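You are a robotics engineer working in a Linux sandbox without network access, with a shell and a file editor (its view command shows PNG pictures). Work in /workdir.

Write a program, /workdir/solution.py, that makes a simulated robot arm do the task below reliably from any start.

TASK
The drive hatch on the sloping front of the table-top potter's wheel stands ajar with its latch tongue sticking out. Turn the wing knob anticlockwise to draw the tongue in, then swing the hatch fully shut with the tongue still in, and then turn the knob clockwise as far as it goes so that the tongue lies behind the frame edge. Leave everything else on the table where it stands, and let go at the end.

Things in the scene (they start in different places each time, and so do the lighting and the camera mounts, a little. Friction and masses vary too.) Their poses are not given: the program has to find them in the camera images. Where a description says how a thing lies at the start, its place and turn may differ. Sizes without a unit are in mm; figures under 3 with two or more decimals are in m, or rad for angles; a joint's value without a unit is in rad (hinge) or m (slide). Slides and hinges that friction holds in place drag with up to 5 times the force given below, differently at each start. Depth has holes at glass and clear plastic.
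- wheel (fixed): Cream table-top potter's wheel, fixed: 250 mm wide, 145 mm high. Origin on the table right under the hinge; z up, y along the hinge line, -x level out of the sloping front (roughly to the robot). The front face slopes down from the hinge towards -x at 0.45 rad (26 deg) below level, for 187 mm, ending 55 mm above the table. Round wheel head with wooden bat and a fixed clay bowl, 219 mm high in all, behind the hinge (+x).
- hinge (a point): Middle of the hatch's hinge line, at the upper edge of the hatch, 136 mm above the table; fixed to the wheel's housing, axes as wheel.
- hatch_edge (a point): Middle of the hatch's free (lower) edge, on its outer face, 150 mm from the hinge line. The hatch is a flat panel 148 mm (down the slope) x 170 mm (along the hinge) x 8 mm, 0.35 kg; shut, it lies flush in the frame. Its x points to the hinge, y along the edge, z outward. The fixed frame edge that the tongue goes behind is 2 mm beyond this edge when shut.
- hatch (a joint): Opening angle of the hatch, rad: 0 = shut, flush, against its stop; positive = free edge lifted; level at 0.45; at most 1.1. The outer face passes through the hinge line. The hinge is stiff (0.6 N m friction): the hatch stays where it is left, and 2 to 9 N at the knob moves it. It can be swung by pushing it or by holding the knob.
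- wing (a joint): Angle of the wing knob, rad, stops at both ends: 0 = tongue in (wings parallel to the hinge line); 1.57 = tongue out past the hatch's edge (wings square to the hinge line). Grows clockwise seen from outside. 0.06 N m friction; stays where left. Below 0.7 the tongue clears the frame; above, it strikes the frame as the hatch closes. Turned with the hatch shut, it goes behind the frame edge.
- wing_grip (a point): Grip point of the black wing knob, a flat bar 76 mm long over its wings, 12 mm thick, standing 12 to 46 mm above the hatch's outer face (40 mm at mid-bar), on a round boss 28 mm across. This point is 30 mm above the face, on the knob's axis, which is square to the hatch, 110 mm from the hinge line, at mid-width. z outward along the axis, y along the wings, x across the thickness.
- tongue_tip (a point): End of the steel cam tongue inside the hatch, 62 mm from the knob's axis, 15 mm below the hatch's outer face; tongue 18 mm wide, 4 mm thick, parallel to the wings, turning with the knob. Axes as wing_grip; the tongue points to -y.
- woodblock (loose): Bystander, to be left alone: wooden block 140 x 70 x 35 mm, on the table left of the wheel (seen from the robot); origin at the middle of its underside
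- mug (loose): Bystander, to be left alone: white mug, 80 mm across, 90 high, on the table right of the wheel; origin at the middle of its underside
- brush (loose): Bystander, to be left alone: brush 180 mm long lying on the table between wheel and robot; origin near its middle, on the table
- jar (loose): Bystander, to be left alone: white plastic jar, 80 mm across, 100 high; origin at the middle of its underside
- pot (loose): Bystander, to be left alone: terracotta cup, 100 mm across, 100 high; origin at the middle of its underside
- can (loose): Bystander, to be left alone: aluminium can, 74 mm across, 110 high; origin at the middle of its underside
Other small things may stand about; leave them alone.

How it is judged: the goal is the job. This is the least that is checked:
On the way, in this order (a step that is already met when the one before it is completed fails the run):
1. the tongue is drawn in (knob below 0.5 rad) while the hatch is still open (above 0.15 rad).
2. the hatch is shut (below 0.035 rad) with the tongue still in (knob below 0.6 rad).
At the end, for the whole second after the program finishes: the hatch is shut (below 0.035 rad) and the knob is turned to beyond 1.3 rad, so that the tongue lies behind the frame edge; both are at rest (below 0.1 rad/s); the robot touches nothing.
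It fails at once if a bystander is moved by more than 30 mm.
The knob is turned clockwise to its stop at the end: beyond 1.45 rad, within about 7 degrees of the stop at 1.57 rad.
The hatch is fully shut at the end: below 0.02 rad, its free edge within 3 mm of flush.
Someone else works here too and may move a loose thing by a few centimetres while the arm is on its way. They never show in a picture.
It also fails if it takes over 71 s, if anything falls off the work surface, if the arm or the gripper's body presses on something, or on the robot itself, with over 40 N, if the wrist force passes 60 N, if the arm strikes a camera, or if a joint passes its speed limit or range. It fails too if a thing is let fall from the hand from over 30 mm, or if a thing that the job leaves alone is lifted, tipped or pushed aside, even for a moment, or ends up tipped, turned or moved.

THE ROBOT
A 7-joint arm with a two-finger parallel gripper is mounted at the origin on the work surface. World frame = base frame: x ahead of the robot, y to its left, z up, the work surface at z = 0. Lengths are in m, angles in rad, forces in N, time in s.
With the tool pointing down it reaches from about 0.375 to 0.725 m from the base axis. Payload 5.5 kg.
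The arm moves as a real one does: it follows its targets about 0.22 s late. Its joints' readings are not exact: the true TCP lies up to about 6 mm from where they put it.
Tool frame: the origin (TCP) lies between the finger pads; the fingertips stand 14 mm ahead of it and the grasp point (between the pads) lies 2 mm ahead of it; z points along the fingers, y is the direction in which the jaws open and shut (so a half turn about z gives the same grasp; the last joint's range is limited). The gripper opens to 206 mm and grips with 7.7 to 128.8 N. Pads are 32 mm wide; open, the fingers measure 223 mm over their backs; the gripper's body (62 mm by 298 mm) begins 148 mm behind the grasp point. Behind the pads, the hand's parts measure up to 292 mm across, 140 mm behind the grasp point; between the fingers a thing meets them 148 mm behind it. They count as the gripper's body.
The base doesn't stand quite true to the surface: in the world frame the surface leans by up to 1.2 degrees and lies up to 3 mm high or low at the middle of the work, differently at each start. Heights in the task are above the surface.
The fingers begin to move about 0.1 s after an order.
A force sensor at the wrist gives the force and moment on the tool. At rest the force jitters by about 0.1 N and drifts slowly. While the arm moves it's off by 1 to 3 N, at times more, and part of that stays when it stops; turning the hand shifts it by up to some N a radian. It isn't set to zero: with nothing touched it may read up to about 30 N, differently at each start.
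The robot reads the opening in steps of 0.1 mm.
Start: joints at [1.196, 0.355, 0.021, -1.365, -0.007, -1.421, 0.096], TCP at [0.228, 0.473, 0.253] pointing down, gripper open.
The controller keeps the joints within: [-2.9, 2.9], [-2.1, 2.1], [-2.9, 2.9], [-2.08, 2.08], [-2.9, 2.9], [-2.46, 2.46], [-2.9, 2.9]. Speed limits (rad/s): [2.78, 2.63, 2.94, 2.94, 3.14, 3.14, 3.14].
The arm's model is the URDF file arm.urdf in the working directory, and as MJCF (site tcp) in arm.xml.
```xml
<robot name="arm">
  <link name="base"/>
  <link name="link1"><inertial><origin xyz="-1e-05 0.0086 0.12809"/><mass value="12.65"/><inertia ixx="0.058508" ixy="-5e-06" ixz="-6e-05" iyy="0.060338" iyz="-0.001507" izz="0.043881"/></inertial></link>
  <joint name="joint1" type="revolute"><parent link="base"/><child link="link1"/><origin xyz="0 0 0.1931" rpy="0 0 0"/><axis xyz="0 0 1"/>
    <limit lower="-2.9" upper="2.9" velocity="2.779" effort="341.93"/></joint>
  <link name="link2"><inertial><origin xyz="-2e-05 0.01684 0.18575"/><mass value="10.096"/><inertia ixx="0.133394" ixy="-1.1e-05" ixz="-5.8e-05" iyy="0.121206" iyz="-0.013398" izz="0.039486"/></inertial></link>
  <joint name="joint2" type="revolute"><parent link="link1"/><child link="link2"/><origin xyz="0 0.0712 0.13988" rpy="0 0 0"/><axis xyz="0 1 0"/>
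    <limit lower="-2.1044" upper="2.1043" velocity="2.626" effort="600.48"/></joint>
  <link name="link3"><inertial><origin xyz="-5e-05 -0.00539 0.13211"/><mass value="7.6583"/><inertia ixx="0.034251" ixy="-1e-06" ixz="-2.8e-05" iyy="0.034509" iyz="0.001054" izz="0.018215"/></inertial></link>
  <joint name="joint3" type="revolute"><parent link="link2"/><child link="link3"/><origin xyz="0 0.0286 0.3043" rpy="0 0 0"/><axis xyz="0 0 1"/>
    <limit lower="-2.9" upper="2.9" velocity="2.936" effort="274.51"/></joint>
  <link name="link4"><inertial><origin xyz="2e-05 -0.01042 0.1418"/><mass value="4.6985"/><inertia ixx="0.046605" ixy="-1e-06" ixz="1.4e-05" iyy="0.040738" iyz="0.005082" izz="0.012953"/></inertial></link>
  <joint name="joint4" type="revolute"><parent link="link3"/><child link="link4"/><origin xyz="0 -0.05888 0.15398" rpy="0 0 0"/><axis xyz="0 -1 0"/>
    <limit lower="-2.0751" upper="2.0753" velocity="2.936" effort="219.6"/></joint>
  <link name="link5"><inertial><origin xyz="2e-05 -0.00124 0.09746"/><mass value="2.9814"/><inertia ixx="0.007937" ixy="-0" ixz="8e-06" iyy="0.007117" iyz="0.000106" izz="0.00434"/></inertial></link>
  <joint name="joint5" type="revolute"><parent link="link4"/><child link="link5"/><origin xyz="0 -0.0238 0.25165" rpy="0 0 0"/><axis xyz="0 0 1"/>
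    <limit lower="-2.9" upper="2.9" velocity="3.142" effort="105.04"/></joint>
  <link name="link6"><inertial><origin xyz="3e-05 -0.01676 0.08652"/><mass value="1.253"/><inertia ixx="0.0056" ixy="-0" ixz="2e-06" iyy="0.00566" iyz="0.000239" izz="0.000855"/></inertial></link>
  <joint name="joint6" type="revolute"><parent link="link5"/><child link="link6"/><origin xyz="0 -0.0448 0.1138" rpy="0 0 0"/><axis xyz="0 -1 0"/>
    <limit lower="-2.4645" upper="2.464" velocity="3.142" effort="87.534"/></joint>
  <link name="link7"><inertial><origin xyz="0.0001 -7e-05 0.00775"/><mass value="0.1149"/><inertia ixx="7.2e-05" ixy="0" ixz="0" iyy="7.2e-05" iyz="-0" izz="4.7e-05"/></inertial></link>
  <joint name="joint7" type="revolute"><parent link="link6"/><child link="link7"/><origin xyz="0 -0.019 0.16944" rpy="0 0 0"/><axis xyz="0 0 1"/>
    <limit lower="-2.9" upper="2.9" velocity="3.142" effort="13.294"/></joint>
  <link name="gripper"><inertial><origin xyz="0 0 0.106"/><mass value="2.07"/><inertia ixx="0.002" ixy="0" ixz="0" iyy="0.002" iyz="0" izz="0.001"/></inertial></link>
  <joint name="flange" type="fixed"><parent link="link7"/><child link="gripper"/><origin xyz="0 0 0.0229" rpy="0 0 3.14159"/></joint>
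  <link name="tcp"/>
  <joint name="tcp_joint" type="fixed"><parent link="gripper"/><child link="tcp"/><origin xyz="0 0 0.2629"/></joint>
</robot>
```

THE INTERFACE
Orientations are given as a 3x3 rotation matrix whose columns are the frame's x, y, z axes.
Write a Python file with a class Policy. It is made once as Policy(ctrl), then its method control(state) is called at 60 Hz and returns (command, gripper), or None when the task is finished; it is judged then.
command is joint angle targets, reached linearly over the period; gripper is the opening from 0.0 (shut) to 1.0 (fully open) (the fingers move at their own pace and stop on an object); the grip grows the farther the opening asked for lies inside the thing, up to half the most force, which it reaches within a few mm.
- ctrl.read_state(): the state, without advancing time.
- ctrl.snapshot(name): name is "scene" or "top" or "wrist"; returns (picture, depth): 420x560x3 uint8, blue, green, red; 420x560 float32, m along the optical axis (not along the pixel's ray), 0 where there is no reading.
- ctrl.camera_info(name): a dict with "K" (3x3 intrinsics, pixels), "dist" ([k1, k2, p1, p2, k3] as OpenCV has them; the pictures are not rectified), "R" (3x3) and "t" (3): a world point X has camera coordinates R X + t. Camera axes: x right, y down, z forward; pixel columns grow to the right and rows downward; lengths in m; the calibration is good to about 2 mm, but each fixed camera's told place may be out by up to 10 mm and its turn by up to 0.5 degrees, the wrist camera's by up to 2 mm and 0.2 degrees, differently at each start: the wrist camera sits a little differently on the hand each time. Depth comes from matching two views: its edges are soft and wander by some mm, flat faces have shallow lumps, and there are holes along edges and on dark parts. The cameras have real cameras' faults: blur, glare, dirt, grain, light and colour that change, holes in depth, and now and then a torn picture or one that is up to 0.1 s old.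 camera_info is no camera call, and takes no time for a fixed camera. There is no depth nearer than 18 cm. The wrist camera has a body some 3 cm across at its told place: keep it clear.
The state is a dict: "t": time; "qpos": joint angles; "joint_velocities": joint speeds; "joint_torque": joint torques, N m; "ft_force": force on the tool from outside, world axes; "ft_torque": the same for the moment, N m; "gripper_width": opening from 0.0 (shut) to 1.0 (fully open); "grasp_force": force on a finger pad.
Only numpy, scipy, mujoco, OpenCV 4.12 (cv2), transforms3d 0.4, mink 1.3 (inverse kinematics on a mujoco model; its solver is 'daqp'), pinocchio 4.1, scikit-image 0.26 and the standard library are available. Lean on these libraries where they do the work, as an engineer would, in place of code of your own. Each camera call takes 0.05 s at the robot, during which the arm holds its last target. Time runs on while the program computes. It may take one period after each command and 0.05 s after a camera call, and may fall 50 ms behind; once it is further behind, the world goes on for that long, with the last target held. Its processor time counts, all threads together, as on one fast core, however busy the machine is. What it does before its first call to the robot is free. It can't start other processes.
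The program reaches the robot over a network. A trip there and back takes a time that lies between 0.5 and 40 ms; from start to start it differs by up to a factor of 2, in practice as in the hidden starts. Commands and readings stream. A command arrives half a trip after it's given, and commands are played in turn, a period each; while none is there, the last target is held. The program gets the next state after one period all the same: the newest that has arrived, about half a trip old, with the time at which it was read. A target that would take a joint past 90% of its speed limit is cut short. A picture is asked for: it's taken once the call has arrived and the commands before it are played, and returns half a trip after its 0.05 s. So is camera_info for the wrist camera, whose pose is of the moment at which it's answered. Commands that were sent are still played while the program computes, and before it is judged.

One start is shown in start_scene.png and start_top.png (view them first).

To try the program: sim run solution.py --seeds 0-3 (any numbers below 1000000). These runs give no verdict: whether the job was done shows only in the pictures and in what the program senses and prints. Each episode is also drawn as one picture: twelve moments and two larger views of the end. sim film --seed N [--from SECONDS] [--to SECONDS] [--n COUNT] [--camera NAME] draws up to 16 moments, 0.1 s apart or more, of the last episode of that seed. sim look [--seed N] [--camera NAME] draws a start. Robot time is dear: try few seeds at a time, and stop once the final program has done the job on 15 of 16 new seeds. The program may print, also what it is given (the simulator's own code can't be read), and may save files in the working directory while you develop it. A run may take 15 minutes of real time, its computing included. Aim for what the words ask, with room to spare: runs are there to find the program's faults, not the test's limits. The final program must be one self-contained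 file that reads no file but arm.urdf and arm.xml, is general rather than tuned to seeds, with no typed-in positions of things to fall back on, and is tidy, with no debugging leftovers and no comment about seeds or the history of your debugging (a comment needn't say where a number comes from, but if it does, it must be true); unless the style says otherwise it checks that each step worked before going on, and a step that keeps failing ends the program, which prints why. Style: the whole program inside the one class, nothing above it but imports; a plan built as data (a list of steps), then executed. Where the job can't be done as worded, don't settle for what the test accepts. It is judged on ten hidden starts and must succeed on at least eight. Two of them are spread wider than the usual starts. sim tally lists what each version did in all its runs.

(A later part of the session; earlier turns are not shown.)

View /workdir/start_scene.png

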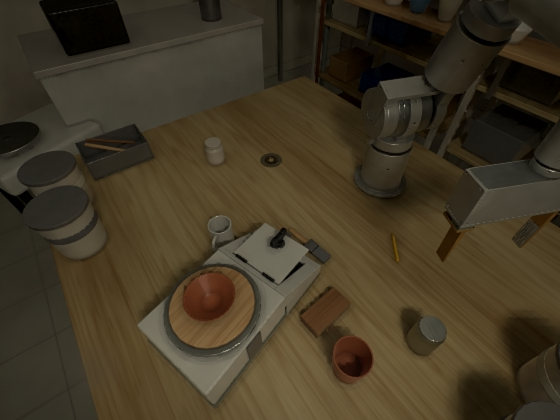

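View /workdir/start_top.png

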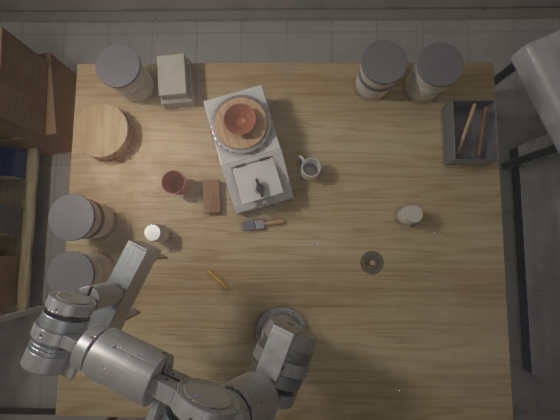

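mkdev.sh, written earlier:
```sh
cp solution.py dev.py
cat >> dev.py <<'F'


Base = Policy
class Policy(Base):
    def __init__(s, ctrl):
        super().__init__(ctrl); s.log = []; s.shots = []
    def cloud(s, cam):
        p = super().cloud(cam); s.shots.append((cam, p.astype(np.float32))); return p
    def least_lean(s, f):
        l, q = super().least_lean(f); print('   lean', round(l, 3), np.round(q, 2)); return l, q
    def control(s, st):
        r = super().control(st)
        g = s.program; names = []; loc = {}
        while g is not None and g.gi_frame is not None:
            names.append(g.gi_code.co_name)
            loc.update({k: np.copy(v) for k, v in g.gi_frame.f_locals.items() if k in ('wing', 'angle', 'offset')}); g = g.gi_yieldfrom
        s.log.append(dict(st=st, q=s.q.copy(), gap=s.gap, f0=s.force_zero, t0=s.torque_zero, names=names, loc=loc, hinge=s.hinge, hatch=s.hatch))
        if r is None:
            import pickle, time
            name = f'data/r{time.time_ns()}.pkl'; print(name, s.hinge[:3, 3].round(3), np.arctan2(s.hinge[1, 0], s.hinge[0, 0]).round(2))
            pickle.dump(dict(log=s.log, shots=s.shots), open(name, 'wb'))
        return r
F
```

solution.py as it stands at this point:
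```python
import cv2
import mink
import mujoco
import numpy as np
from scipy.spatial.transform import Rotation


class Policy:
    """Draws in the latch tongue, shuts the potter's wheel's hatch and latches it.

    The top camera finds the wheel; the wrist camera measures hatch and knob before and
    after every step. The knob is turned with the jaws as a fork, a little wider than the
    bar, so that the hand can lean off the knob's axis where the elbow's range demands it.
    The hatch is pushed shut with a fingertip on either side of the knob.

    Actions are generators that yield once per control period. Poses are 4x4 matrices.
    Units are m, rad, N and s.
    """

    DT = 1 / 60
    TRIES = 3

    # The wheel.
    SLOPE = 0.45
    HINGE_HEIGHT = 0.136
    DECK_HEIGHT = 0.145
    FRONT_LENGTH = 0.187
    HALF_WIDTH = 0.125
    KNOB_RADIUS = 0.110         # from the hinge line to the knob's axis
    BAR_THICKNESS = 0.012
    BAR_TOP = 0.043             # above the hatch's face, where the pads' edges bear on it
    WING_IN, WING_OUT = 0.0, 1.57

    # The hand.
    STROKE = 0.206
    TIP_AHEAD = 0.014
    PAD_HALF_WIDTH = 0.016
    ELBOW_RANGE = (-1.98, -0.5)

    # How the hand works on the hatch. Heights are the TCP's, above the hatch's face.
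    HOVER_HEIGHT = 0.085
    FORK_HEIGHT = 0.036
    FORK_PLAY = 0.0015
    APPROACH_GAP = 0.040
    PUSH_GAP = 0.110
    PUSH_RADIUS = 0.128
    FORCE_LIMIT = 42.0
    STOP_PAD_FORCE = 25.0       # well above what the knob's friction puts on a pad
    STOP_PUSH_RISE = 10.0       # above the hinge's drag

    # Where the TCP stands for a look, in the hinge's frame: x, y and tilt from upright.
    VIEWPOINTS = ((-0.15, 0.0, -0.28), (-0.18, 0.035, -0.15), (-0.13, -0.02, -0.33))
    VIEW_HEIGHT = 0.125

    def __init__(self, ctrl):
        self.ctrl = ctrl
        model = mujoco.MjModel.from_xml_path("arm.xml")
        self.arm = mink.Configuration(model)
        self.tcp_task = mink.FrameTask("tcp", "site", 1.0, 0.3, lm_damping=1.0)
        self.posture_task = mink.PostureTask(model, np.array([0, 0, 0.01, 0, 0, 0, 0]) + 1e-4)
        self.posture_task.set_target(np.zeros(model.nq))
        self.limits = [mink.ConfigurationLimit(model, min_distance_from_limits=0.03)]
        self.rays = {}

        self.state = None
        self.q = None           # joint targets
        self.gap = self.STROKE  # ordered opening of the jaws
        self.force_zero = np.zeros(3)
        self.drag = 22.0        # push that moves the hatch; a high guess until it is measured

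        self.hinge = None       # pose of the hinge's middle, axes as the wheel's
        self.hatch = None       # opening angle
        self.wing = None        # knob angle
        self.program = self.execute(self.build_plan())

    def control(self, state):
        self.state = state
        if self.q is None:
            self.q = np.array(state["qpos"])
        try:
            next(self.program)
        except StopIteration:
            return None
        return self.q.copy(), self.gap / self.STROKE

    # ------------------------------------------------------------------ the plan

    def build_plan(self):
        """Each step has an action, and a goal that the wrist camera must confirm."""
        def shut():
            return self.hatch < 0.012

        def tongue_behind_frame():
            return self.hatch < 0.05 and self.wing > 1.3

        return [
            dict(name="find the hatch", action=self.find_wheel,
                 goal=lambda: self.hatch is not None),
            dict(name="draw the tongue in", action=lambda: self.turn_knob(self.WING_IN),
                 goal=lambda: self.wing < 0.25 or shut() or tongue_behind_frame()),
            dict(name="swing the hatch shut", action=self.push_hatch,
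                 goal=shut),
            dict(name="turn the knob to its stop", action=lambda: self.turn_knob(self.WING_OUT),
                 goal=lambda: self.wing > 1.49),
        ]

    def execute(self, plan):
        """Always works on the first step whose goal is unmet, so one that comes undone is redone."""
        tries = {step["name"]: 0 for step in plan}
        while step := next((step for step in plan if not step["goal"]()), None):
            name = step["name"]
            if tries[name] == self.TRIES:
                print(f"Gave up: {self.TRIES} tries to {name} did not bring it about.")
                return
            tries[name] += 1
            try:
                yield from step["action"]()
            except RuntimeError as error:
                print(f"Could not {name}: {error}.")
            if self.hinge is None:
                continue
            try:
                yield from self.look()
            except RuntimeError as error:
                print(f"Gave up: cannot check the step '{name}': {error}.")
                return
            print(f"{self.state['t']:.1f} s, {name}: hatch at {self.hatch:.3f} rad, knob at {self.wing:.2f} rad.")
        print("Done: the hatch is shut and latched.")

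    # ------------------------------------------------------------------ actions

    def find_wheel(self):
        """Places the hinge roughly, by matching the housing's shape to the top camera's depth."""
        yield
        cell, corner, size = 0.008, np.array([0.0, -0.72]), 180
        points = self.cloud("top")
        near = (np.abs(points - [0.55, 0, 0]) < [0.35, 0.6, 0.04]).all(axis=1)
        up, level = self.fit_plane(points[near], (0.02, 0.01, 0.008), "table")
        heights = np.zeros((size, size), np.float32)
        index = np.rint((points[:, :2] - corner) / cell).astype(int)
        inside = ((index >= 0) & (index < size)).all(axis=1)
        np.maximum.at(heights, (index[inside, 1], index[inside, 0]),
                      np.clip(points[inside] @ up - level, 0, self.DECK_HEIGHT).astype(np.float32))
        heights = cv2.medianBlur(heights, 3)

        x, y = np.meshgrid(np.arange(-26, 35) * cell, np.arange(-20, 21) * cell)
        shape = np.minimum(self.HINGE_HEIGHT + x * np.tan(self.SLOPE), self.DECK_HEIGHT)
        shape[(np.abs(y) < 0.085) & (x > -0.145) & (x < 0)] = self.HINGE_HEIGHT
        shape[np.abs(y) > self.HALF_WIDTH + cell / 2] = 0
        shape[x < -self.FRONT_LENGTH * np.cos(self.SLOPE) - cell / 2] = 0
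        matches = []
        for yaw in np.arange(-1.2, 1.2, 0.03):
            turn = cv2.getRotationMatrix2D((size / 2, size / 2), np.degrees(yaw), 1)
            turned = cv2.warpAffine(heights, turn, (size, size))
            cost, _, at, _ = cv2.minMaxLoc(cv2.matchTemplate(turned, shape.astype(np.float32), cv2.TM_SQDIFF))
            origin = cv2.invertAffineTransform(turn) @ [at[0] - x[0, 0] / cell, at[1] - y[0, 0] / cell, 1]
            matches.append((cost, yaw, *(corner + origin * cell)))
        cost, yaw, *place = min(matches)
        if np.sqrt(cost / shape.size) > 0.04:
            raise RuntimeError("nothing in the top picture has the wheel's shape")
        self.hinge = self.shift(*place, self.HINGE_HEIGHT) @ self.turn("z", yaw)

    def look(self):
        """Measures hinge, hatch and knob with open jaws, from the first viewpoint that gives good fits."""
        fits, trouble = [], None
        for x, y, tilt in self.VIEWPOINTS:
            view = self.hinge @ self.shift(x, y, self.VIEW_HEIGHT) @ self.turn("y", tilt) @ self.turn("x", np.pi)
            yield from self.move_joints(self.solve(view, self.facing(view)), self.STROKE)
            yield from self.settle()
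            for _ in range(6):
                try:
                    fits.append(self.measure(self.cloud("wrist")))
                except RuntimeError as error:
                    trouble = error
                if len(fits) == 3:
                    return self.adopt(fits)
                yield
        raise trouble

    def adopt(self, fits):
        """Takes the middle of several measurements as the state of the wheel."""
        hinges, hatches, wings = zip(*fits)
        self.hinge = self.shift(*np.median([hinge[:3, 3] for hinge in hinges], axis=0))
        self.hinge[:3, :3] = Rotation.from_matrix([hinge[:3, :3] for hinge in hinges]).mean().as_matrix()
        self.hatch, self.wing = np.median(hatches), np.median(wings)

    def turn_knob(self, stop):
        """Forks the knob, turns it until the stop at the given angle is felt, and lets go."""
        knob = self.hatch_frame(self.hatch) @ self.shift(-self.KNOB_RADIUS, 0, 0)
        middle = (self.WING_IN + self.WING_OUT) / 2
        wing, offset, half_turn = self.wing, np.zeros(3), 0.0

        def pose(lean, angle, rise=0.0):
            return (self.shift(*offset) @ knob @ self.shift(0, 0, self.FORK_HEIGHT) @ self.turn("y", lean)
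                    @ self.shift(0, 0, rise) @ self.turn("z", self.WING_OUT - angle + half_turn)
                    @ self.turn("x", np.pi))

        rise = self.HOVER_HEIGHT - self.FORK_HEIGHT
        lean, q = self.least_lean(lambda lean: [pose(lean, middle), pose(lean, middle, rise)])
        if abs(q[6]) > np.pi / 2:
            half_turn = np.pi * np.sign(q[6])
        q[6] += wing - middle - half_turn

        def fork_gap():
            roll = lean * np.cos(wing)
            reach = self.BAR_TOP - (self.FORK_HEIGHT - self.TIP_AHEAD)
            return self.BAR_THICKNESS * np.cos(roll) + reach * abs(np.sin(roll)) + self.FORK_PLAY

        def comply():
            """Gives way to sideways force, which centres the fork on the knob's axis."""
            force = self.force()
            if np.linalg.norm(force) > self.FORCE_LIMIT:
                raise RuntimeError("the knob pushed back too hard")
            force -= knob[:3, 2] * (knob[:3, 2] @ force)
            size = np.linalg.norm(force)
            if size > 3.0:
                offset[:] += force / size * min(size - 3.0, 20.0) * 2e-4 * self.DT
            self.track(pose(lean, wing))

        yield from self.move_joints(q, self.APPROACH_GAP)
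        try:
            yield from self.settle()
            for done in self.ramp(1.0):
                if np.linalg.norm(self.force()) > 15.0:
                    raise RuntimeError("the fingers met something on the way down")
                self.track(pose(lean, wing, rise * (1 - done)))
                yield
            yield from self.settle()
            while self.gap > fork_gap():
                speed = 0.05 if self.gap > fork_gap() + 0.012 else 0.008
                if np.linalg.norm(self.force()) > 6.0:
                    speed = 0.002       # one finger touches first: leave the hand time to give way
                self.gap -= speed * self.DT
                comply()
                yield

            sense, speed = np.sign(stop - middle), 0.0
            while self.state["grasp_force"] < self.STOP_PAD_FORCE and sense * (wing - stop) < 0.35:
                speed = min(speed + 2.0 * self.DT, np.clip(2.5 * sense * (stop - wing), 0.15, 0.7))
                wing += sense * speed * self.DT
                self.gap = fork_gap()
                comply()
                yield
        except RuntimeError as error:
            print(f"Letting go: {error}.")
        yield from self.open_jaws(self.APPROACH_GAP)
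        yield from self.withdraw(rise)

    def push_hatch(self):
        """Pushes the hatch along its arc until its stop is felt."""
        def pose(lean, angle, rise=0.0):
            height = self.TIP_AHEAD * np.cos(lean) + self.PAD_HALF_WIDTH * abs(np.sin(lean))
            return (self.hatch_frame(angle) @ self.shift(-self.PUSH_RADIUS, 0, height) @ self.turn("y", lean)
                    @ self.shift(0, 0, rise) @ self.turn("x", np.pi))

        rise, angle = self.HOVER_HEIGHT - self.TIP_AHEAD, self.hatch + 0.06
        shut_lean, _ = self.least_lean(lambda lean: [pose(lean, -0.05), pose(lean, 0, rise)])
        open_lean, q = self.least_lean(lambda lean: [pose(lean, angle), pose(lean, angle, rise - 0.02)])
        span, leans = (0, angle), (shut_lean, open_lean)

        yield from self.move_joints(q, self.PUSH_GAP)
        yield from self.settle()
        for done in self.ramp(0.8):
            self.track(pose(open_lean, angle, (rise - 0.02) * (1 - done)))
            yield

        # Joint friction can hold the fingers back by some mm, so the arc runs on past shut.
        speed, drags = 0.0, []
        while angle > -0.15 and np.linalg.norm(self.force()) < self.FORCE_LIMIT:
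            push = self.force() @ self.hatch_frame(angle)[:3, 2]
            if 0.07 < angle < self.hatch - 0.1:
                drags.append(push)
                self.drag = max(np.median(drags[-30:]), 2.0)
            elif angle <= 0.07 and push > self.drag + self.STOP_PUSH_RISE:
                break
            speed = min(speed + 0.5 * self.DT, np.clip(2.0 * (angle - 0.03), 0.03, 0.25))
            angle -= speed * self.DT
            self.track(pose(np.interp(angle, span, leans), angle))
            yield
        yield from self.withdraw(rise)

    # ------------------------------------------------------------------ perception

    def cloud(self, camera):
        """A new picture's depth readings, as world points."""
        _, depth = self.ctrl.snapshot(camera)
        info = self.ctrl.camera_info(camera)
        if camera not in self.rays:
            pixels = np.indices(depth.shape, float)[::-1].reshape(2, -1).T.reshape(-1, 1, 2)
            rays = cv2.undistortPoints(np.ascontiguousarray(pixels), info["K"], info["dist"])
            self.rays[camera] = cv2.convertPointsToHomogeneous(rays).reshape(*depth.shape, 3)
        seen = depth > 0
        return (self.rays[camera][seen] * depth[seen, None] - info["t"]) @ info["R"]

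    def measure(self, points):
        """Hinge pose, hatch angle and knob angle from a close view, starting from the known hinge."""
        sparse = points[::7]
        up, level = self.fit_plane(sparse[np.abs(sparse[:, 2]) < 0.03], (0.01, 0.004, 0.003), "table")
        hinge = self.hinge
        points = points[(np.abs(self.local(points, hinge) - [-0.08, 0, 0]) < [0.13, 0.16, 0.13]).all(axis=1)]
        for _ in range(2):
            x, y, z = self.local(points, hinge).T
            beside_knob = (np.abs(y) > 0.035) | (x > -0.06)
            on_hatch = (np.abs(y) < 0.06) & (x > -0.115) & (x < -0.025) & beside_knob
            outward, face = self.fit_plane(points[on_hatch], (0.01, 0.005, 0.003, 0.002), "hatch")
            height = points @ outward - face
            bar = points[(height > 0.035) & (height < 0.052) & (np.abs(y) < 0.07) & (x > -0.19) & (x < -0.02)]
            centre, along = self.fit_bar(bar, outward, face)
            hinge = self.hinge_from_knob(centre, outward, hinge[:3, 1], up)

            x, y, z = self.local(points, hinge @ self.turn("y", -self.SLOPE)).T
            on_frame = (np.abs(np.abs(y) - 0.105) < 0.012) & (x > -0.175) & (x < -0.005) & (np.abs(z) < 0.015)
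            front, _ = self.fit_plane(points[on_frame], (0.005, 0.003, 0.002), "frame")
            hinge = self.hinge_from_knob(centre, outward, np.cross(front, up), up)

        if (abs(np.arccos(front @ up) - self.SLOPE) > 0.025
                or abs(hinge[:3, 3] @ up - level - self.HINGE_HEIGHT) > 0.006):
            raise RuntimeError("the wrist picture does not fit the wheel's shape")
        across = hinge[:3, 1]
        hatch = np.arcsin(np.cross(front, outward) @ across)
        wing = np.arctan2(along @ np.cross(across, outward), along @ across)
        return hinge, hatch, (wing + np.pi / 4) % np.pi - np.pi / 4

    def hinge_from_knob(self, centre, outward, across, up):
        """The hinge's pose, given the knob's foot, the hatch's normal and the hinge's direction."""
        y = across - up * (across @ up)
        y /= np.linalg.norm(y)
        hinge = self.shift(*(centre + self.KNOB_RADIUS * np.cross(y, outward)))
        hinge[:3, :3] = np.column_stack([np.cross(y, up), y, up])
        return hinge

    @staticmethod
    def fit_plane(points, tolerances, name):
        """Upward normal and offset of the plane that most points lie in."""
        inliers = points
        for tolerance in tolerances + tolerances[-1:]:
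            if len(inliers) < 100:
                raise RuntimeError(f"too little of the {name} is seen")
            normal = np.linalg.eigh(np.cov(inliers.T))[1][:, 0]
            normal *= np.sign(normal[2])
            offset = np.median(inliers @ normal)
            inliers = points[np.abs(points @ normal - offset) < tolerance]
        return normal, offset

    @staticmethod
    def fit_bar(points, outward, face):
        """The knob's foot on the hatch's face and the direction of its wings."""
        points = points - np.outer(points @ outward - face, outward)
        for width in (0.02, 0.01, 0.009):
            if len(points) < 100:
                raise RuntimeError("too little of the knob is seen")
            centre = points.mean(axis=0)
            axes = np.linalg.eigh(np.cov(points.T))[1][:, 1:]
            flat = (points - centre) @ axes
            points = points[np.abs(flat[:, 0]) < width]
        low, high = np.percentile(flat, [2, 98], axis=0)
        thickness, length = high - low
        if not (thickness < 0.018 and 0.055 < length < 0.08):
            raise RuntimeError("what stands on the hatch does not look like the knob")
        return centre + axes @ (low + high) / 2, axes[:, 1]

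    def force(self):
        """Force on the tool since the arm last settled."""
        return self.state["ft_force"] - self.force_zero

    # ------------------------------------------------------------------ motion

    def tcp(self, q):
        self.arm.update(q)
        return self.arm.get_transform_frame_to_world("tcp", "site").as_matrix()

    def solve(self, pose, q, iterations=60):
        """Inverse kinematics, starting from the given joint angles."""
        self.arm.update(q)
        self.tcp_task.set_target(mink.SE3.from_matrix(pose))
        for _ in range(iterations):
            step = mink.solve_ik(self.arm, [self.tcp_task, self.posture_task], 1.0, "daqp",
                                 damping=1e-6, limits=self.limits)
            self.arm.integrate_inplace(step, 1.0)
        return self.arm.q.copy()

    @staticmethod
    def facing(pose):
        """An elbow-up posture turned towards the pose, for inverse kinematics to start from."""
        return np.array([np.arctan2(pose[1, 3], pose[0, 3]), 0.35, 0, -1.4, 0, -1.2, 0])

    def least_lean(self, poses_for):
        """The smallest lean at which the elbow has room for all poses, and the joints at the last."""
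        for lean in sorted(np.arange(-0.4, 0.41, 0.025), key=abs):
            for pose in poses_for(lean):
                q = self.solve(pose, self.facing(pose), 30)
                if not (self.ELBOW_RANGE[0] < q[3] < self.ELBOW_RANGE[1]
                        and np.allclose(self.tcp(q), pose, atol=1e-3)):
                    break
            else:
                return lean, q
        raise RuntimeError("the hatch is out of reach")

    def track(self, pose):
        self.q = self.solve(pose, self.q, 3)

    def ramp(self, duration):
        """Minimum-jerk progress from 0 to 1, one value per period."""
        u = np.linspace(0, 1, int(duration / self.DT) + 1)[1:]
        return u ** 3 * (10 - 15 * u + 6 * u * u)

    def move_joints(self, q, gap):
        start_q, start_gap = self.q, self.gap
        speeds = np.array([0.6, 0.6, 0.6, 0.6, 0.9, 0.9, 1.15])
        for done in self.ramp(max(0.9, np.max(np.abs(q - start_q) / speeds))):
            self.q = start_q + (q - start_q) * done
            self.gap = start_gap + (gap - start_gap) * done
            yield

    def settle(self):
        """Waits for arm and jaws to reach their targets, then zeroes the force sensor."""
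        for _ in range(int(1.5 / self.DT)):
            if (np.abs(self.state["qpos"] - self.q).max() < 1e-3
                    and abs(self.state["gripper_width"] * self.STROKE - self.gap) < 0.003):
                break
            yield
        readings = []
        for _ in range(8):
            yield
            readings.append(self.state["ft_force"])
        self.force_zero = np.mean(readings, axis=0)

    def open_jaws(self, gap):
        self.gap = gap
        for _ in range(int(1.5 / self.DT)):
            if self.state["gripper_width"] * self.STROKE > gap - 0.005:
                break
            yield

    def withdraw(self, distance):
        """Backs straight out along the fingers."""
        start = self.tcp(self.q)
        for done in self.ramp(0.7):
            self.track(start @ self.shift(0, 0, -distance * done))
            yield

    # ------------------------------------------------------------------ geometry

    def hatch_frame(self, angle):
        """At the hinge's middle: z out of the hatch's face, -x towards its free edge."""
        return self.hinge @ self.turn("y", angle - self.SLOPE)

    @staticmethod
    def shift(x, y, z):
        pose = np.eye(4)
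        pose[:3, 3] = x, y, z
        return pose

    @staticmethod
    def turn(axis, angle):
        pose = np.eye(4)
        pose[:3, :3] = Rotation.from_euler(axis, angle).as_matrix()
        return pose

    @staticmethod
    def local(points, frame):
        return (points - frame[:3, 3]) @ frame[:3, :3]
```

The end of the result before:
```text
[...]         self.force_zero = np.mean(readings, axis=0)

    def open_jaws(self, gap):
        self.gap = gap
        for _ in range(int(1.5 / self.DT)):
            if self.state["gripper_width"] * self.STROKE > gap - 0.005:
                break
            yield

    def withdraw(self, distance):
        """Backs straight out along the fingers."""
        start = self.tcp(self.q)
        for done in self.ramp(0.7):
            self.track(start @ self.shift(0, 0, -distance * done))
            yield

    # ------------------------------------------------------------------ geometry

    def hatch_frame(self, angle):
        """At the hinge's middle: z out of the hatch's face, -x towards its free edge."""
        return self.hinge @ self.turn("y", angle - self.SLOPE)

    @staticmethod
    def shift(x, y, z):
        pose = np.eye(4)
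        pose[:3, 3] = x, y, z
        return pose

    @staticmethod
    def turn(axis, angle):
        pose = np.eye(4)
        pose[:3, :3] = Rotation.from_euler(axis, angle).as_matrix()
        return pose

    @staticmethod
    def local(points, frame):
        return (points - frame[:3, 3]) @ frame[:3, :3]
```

```bash
cd /workdir; cat > t7.py <<'E'
import pickle,glob,numpy as np
src=open('solution.py').read().replace("        if np.sqrt(cost / shape.size)","        print(round(np.sqrt(cost/shape.size),3),end=' ')\n        if np.sqrt(cost / shape.size)")
exec(src); rng=np.random.default_rng(1)
for f in sorted(glob.glob('data/r*.pkl')):
    d=pickle.load(open(f,'rb')); p=Policy(None); p.cloud=lambda c:d['shots'][0][1].astype(float); list(p.find_wheel())
    P=d['shots'][1][1].astype(float); H,a,w=p.measure(P); print('coarse err mm',(1e3*p.local(p.hinge[:3,3],H)).round(0),end=' ')
    res=[]
    for k in range(30):
        p.hinge=H@p.shift(*rng.uniform(-.025,.025,2),rng.uniform(-.015,.015))@p.turn('z',rng.uniform(-.1,.1))
        try: H2,a2,w2=p.measure(P); res.append('.' if abs(H2-H)[:3,3].max()<.001 and abs(a2-a)<.005 and abs(w2-w)<.02 else 'X')
        except RuntimeError: res.append('r')
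    print(''.join(res))
E
python t7.py
```

```text
0.02 coarse err mm [  0.   3. -10.] ..............................
0.023 coarse err mm [-5. -4. -3.] ..............................
0.021 coarse err mm [-12.   4.  -0.] ..............................
0.02 coarse err mm [ 9. 12. -2.] ..............................
0.019 coarse err mm [-2.  3. -1.] ..............................
0.021 coarse err mm [ 0. 13. -5.] ..............................
```

```bash
cd /workdir; sim run solution.py --seeds 100-107
```

```text
seed 100: ran (39.0 s, 0.21 s of it while the program computed)
  peaks (forces smoothed over 0.04 s; joint_speed as a share of its limit): {'wrist_N': 23.37, 'joint_speed': 0.65}
  printed:
    3.0 s, find the hatch: hatch at 0.396 rad, knob at 1.34 rad.
    15.1 s, draw the tongue in: hatch at 0.383 rad, knob at 0.00 rad.
    25.5 s, swing the hatch shut: hatch at -0.003 rad, knob at 0.01 rad.
    37.6 s, turn the knob to its stop: hatch at -0.002 rad, knob at 1.57 rad.
    Done: the hatch is shut and latched.
seed 101: ran (41.73 s, 0.18 s of it while the program computed)
  peaks (forces smoothed over 0.04 s; joint_speed as a share of its limit): {'wrist_N': 24.25, 'joint_speed': 0.64}
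  printed:
    3.0 s, find the hatch: hatch at 0.642 rad, knob at 1.14 rad.
    16.4 s, draw the tongue in: hatch at 0.647 rad, knob at -0.00 rad.
    28.0 s, swing the hatch shut: hatch at 0.001 rad, knob at 0.00 rad.
    40.4 s, turn the knob to its stop: hatch at -0.002 rad, knob at 1.58 rad.
    Done: the hatch is shut and latched.
seed 102: ran (38.2 s, 0.25 s of it while the program computed)
  peaks (forces smoothed over 0.04 s; joint_speed as a share of its limit): {'wrist_N': 23.19, 'joint_speed': 0.66}
  printed:
    2.4 s, find the hatch: hatch at 0.522 rad, knob at 1.30 rad.
    14.9 s, draw the tongue in: hatch at 0.518 rad, knob at -0.01 rad.
    24.7 s, swing the hatch shut: hatch at -0.003 rad, knob at -0.01 rad.
    36.8 s, turn the knob to its stop: hatch at -0.000 rad, knob at 1.58 rad.
    Done: the hatch is shut and latched.
seed 103: ran (40.42 s, 0.17 s of it while the program computed)
  peaks (forces smoothed over 0.04 s; joint_speed as a share of its limit): {'wrist_N': 26.9, 'joint_speed': 0.67}
  printed:
    3.9 s, find the hatch: hatch at 0.352 rad, knob at 1.34 rad.
    15.6 s, draw the tongue in: hatch at 0.353 rad, knob at -0.01 rad.
    25.6 s, swing the hatch shut: hatch at 0.001 rad, knob at -0.01 rad.
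    39.0 s, turn the knob to its stop: hatch at -0.002 rad, knob at 1.56 rad.
    Done: the hatch is shut and latched.
seed 104: ran (42.03 s, 0.17 s of it while the program computed)
  peaks (forces smoothed over 0.04 s; joint_speed as a share of its limit): {'wrist_N': 24.04, 'joint_speed': 0.64}
  printed:
    2.9 s, find the hatch: hatch at 0.637 rad, knob at 1.48 rad.
    16.5 s, draw the tongue in: hatch at 0.639 rad, knob at -0.01 rad.
    28.4 s, swing the hatch shut: hatch at -0.002 rad, knob at -0.02 rad.
    40.7 s, turn the knob to its stop: hatch at -0.002 rad, knob at 1.57 rad.
    Done: the hatch is shut and latched.
seed 105: ran (40.63 s, 0.23 s of it while the program computed)
  peaks (forces smoothed over 0.04 s; joint_speed as a share of its limit): {'wrist_N': 26.34, 'joint_speed': 0.65}
  printed:
    2.7 s, find the hatch: hatch at 0.468 rad, knob at 1.36 rad.
    16.4 s, draw the tongue in: hatch at 0.467 rad, knob at 0.00 rad.
    26.4 s, swing the hatch shut: hatch at -0.000 rad, knob at 0.01 rad.
    39.2 s, turn the knob to its stop: hatch at 0.000 rad, knob at 1.58 rad.
    Done: the hatch is shut and latched.
seed 106: ran (39.82 s, 0.11 s of it while the program computed)
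  peaks (forces smoothed over 0.04 s; joint_speed as a share of its limit): {'wrist_N': 24.73, 'joint_speed': 0.65}
  printed:
    3.5 s, find the hatch: hatch at 0.484 rad, knob at 1.54 rad.
    15.8 s, draw the tongue in: hatch at 0.480 rad, knob at 0.01 rad.
    25.9 s, swing the hatch shut: hatch at -0.002 rad, knob at -0.01 rad.
    38.5 s, turn the knob to its stop: hatch at -0.003 rad, knob at 1.59 rad.
    Done: the hatch is shut and latched.
seed 107: ran (39.03 s, 0.18 s of it while the program computed)
  peaks (forces smoothed over 0.04 s; joint_speed as a share of its limit): {'wrist_N': 22.89, 'joint_speed': 0.65}
  printed:
    3.6 s, find the hatch: hatch at 0.553 rad, knob at 1.06 rad.
    15.3 s, draw the tongue in: hatch at 0.556 rad, knob at 0.01 rad.
    25.3 s, swing the hatch shut: hatch at 0.002 rad, knob at 0.01 rad.
    37.7 s, turn the knob to its stop: hatch at 0.002 rad, knob at 1.56 rad.
    Done: the hatch is shut and latched.
seed 100 drawn, picture: /workdir/pics/film_22_100.png
seed 101 drawn, picture: /workdir/pics/film_22_101.png
seed 102 drawn, picture: /workdir/pics/film_22_102.png
seed 103 drawn, picture: /workdir/pics/film_22_103.png
seed 104 drawn, picture: /workdir/pics/film_22_104.png
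seed 105 drawn, picture: /workdir/pics/film_22_105.png
seed 106 drawn, picture: /workdir/pics/film_22_106.png
seed 107 drawn, picture: /workdir/pics/film_22_107.png
8 run
```

```bash
cd /workdir; sim run solution.py --seeds 108-115 | grep -v drawn; python - <<'E'
import cv2,glob,numpy as np
ims=[cv2.imread(glob.glob(f'pics/film_*_{s}.png')[0]) for s in range(100,116)]
w=[cv2.resize(i[675:1015,:600],(450,255),interpolation=cv2.INTER_AREA) for i in ims]
cv2.imwrite('pics/a.png',np.vstack([np.hstack(w[r*4:r*4+4]) for r in range(4)]))
w=[np.hstack([i[:225,:300],i[450:675,900:]]) for i in ims]+[np.zeros((225,600,3),np.uint8)]*2
cv2.imwrite('pics/b.png',np.vstack([np.hstack(w[r*3:r*3+3]) for r in range(6)]))
E
```

View /workdir/pics/a.png

View /workdir/pics/b.png

```text
seed 108: ran (40.44 s, 0.26 s of it while the program computed)
  peaks (forces smoothed over 0.04 s; joint_speed as a share of its limit): {'wrist_N': 20.7, 'joint_speed': 0.65}
  printed:
    3.0 s, find the hatch: hatch at 0.635 rad, knob at 1.20 rad.
    15.3 s, draw the tongue in: hatch at 0.638 rad, knob at 0.01 rad.
    26.8 s, swing the hatch shut: hatch at 0.001 rad, knob at 0.01 rad.
    39.1 s, turn the knob to its stop: hatch at 0.004 rad, knob at 1.58 rad.
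    Done: the hatch is shut and latched.
seed 109: ran (43.72 s, 0.17 s of it while the program computed)
  peaks (forces smoothed over 0.04 s; joint_speed as a share of its limit): {'wrist_N': 24.79, 'joint_speed': 0.64}
  printed:
    3.3 s, find the hatch: hatch at 0.628 rad, knob at 1.18 rad.
    18.1 s, draw the tongue in: hatch at 0.629 rad, knob at -0.01 rad.
    30.0 s, swing the hatch shut: hatch at -0.003 rad, knob at -0.00 rad.
    42.3 s, turn the knob to its stop: hatch at -0.001 rad, knob at 1.57 rad.
    Done: the hatch is shut and latched.
seed 110: ran (42.58 s, 0.18 s of it while the program computed)
  peaks (forces smoothed over 0.04 s; joint_speed as a share of its limit): {'wrist_N': 23.75, 'joint_speed': 0.64}
  printed:
    3.1 s, find the hatch: hatch at 0.684 rad, knob at 1.17 rad.
    16.6 s, draw the tongue in: hatch at 0.687 rad, knob at 0.01 rad.
    28.8 s, swing the hatch shut: hatch at -0.004 rad, knob at -0.02 rad.
    41.2 s, turn the knob to its stop: hatch at -0.004 rad, knob at 1.59 rad.
    Done: the hatch is shut and latched.
seed 111: ran (40.87 s, 0.26 s of it while the program computed)
  peaks (forces smoothed over 0.04 s; joint_speed as a share of its limit): {'wrist_N': 24.3, 'joint_speed': 0.64}
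  printed:
    3.6 s, find the hatch: hatch at 0.509 rad, knob at 1.49 rad.
    16.1 s, draw the tongue in: hatch at 0.496 rad, knob at -0.01 rad.
    26.7 s, swing the hatch shut: hatch at -0.001 rad, knob at -0.01 rad.
    39.5 s, turn the knob to its stop: hatch at -0.002 rad, knob at 1.57 rad.
    Done: the hatch is shut and latched.
seed 112: ran (40.01 s, 0.08 s of it while the program computed)
  peaks (forces smoothed over 0.04 s; joint_speed as a share of its limit): {'wrist_N': 23.62, 'joint_speed': 0.66}
  printed:
    2.4 s, find the hatch: hatch at 0.542 rad, knob at 1.36 rad.
    15.8 s, draw the tongue in: hatch at 0.537 rad, knob at 0.00 rad.
    26.7 s, swing the hatch shut: hatch at -0.000 rad, knob at -0.02 rad.
    38.6 s, turn the knob to its stop: hatch at 0.002 rad, knob at 1.57 rad.
    Done: the hatch is shut and latched.
seed 113: ran (42.59 s, 0.23 s of it while the program computed)
  peaks (forces smoothed over 0.04 s; joint_speed as a share of its limit): {'wrist_N': 24.02, 'joint_speed': 0.64}
  printed:
    3.5 s, find the hatch: hatch at 0.694 rad, knob at 1.38 rad.
    17.3 s, draw the tongue in: hatch at 0.694 rad, knob at 0.01 rad.
    28.9 s, swing the hatch shut: hatch at 0.002 rad, knob at -0.01 rad.
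    41.2 s, turn the knob to its stop: hatch at 0.000 rad, knob at 1.56 rad.
    Done: the hatch is shut and latched.
seed 114: ran (42.8 s, 0.12 s of it while the program computed)
  peaks (forces smoothed over 0.04 s; joint_speed as a share of its limit): {'wrist_N': 27.99, 'joint_speed': 0.65}
  printed:
    3.7 s, find the hatch: hatch at 0.627 rad, knob at 1.55 rad.
    17.6 s, draw the tongue in: hatch at 0.634 rad, knob at -0.01 rad.
    28.9 s, swing the hatch shut: hatch at 0.003 rad, knob at -0.02 rad.
    41.4 s, turn the knob to its stop: hatch at -0.001 rad, knob at 1.58 rad.
    Done: the hatch is shut and latched.
seed 115: ran (40.83 s, 0.24 s of it while the program computed)
  peaks (forces smoothed over 0.04 s; joint_speed as a share of its limit): {'wrist_N': 22.73, 'joint_speed': 0.65}
  printed:
    3.1 s, find the hatch: hatch at 0.662 rad, knob at 1.13 rad.
    15.6 s, draw the tongue in: hatch at 0.661 rad, knob at 0.01 rad.
    26.5 s, swing the hatch shut: hatch at -0.002 rad, knob at -0.01 rad.
    39.5 s, turn the knob to its stop: hatch at -0.002 rad, knob at 1.58 rad.
    Done: the hatch is shut and latched.
8 run
```

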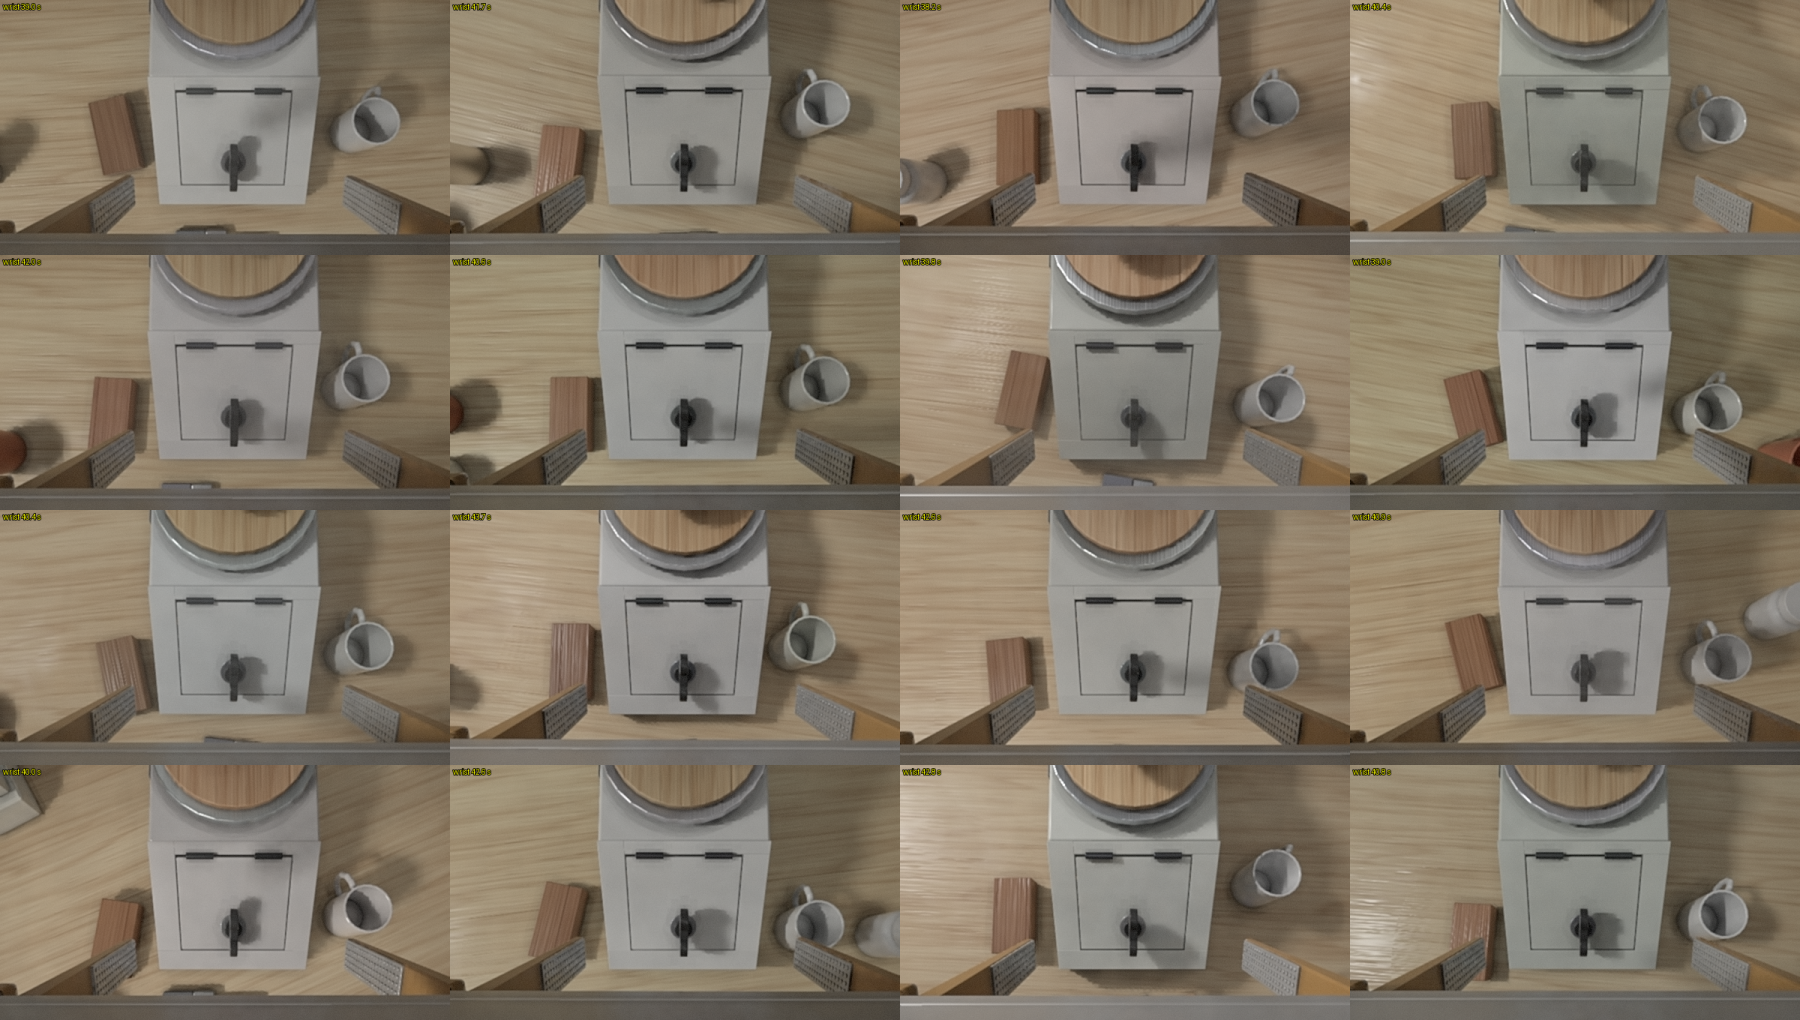

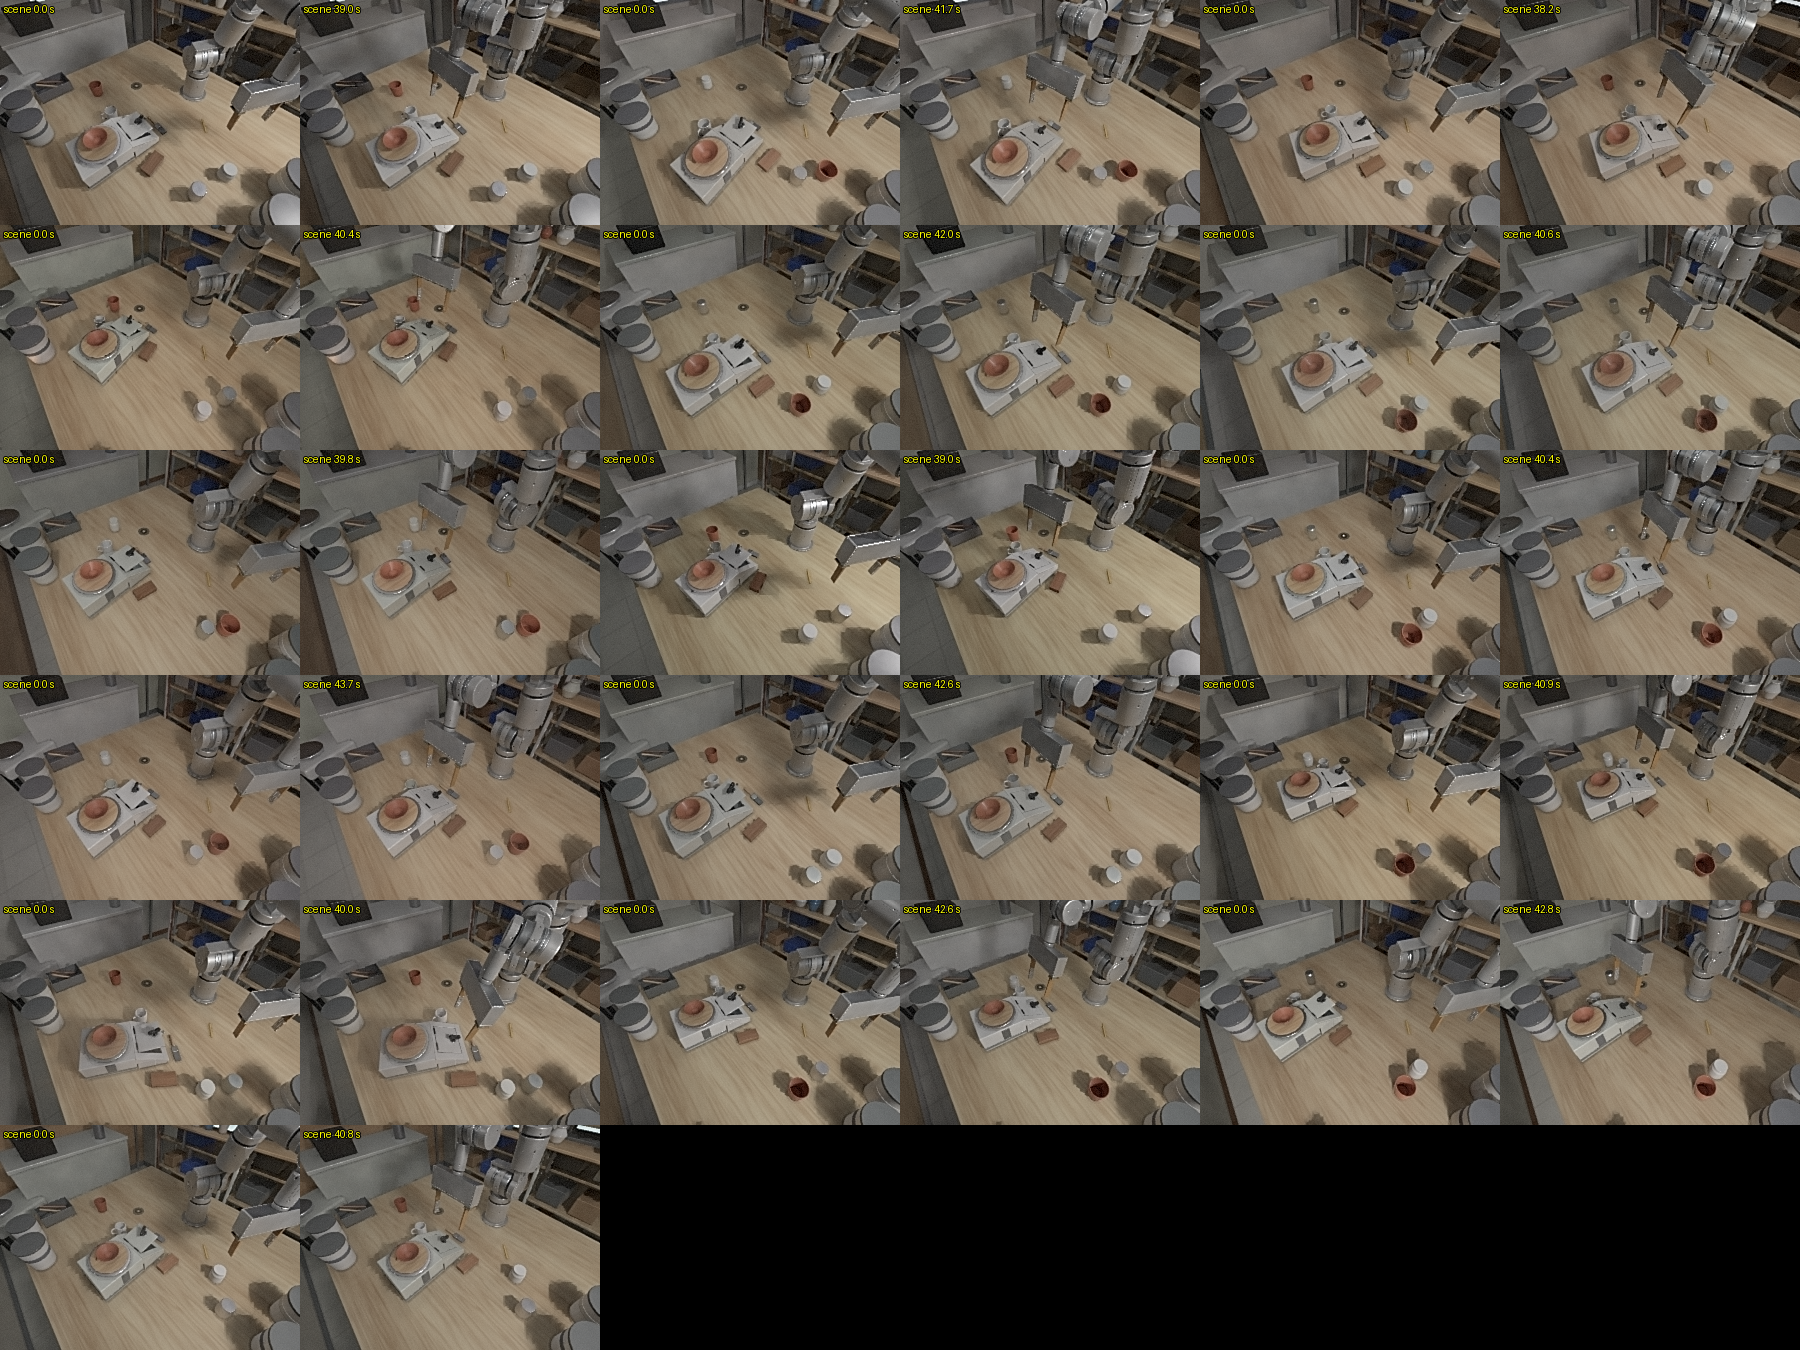

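```bash
cd /workdir; sim tally; rm -rf data __pycache__ t[1-7].py probe.py probe2.py viz.py edit.py show.py dry.py dev.py mkdev.sh; ls
```

```text
version 1, probe.py: 4 runs, on seeds 0-3; peak wrist force 0 N, highest fall 0 mm, largest shift of a thing to be left alone 0 mm
version 2, probe2.py: 4 runs, on seeds 4-7; peak wrist force 2 N, highest fall 0 mm, largest shift of a thing to be left alone 0 mm
version 3, dev.py: 2 runs, on seeds 6-7; peak wrist force 23 N, highest fall 0 mm, largest shift of a thing to be left alone 0 mm
version 4, dev.py: 4 runs, on seeds 10-13; peak wrist force 28 N, highest fall 0 mm, largest shift of a thing to be left alone 0 mm
version 5, solution.py as it stands: 16 runs, on seeds 100-115; peak wrist force 28 N, highest fall 0 mm, largest shift of a thing to be left alone 0 mm
arm.urdf
arm.xml
pics
solution.py
start_scene.png
start_top.png
```

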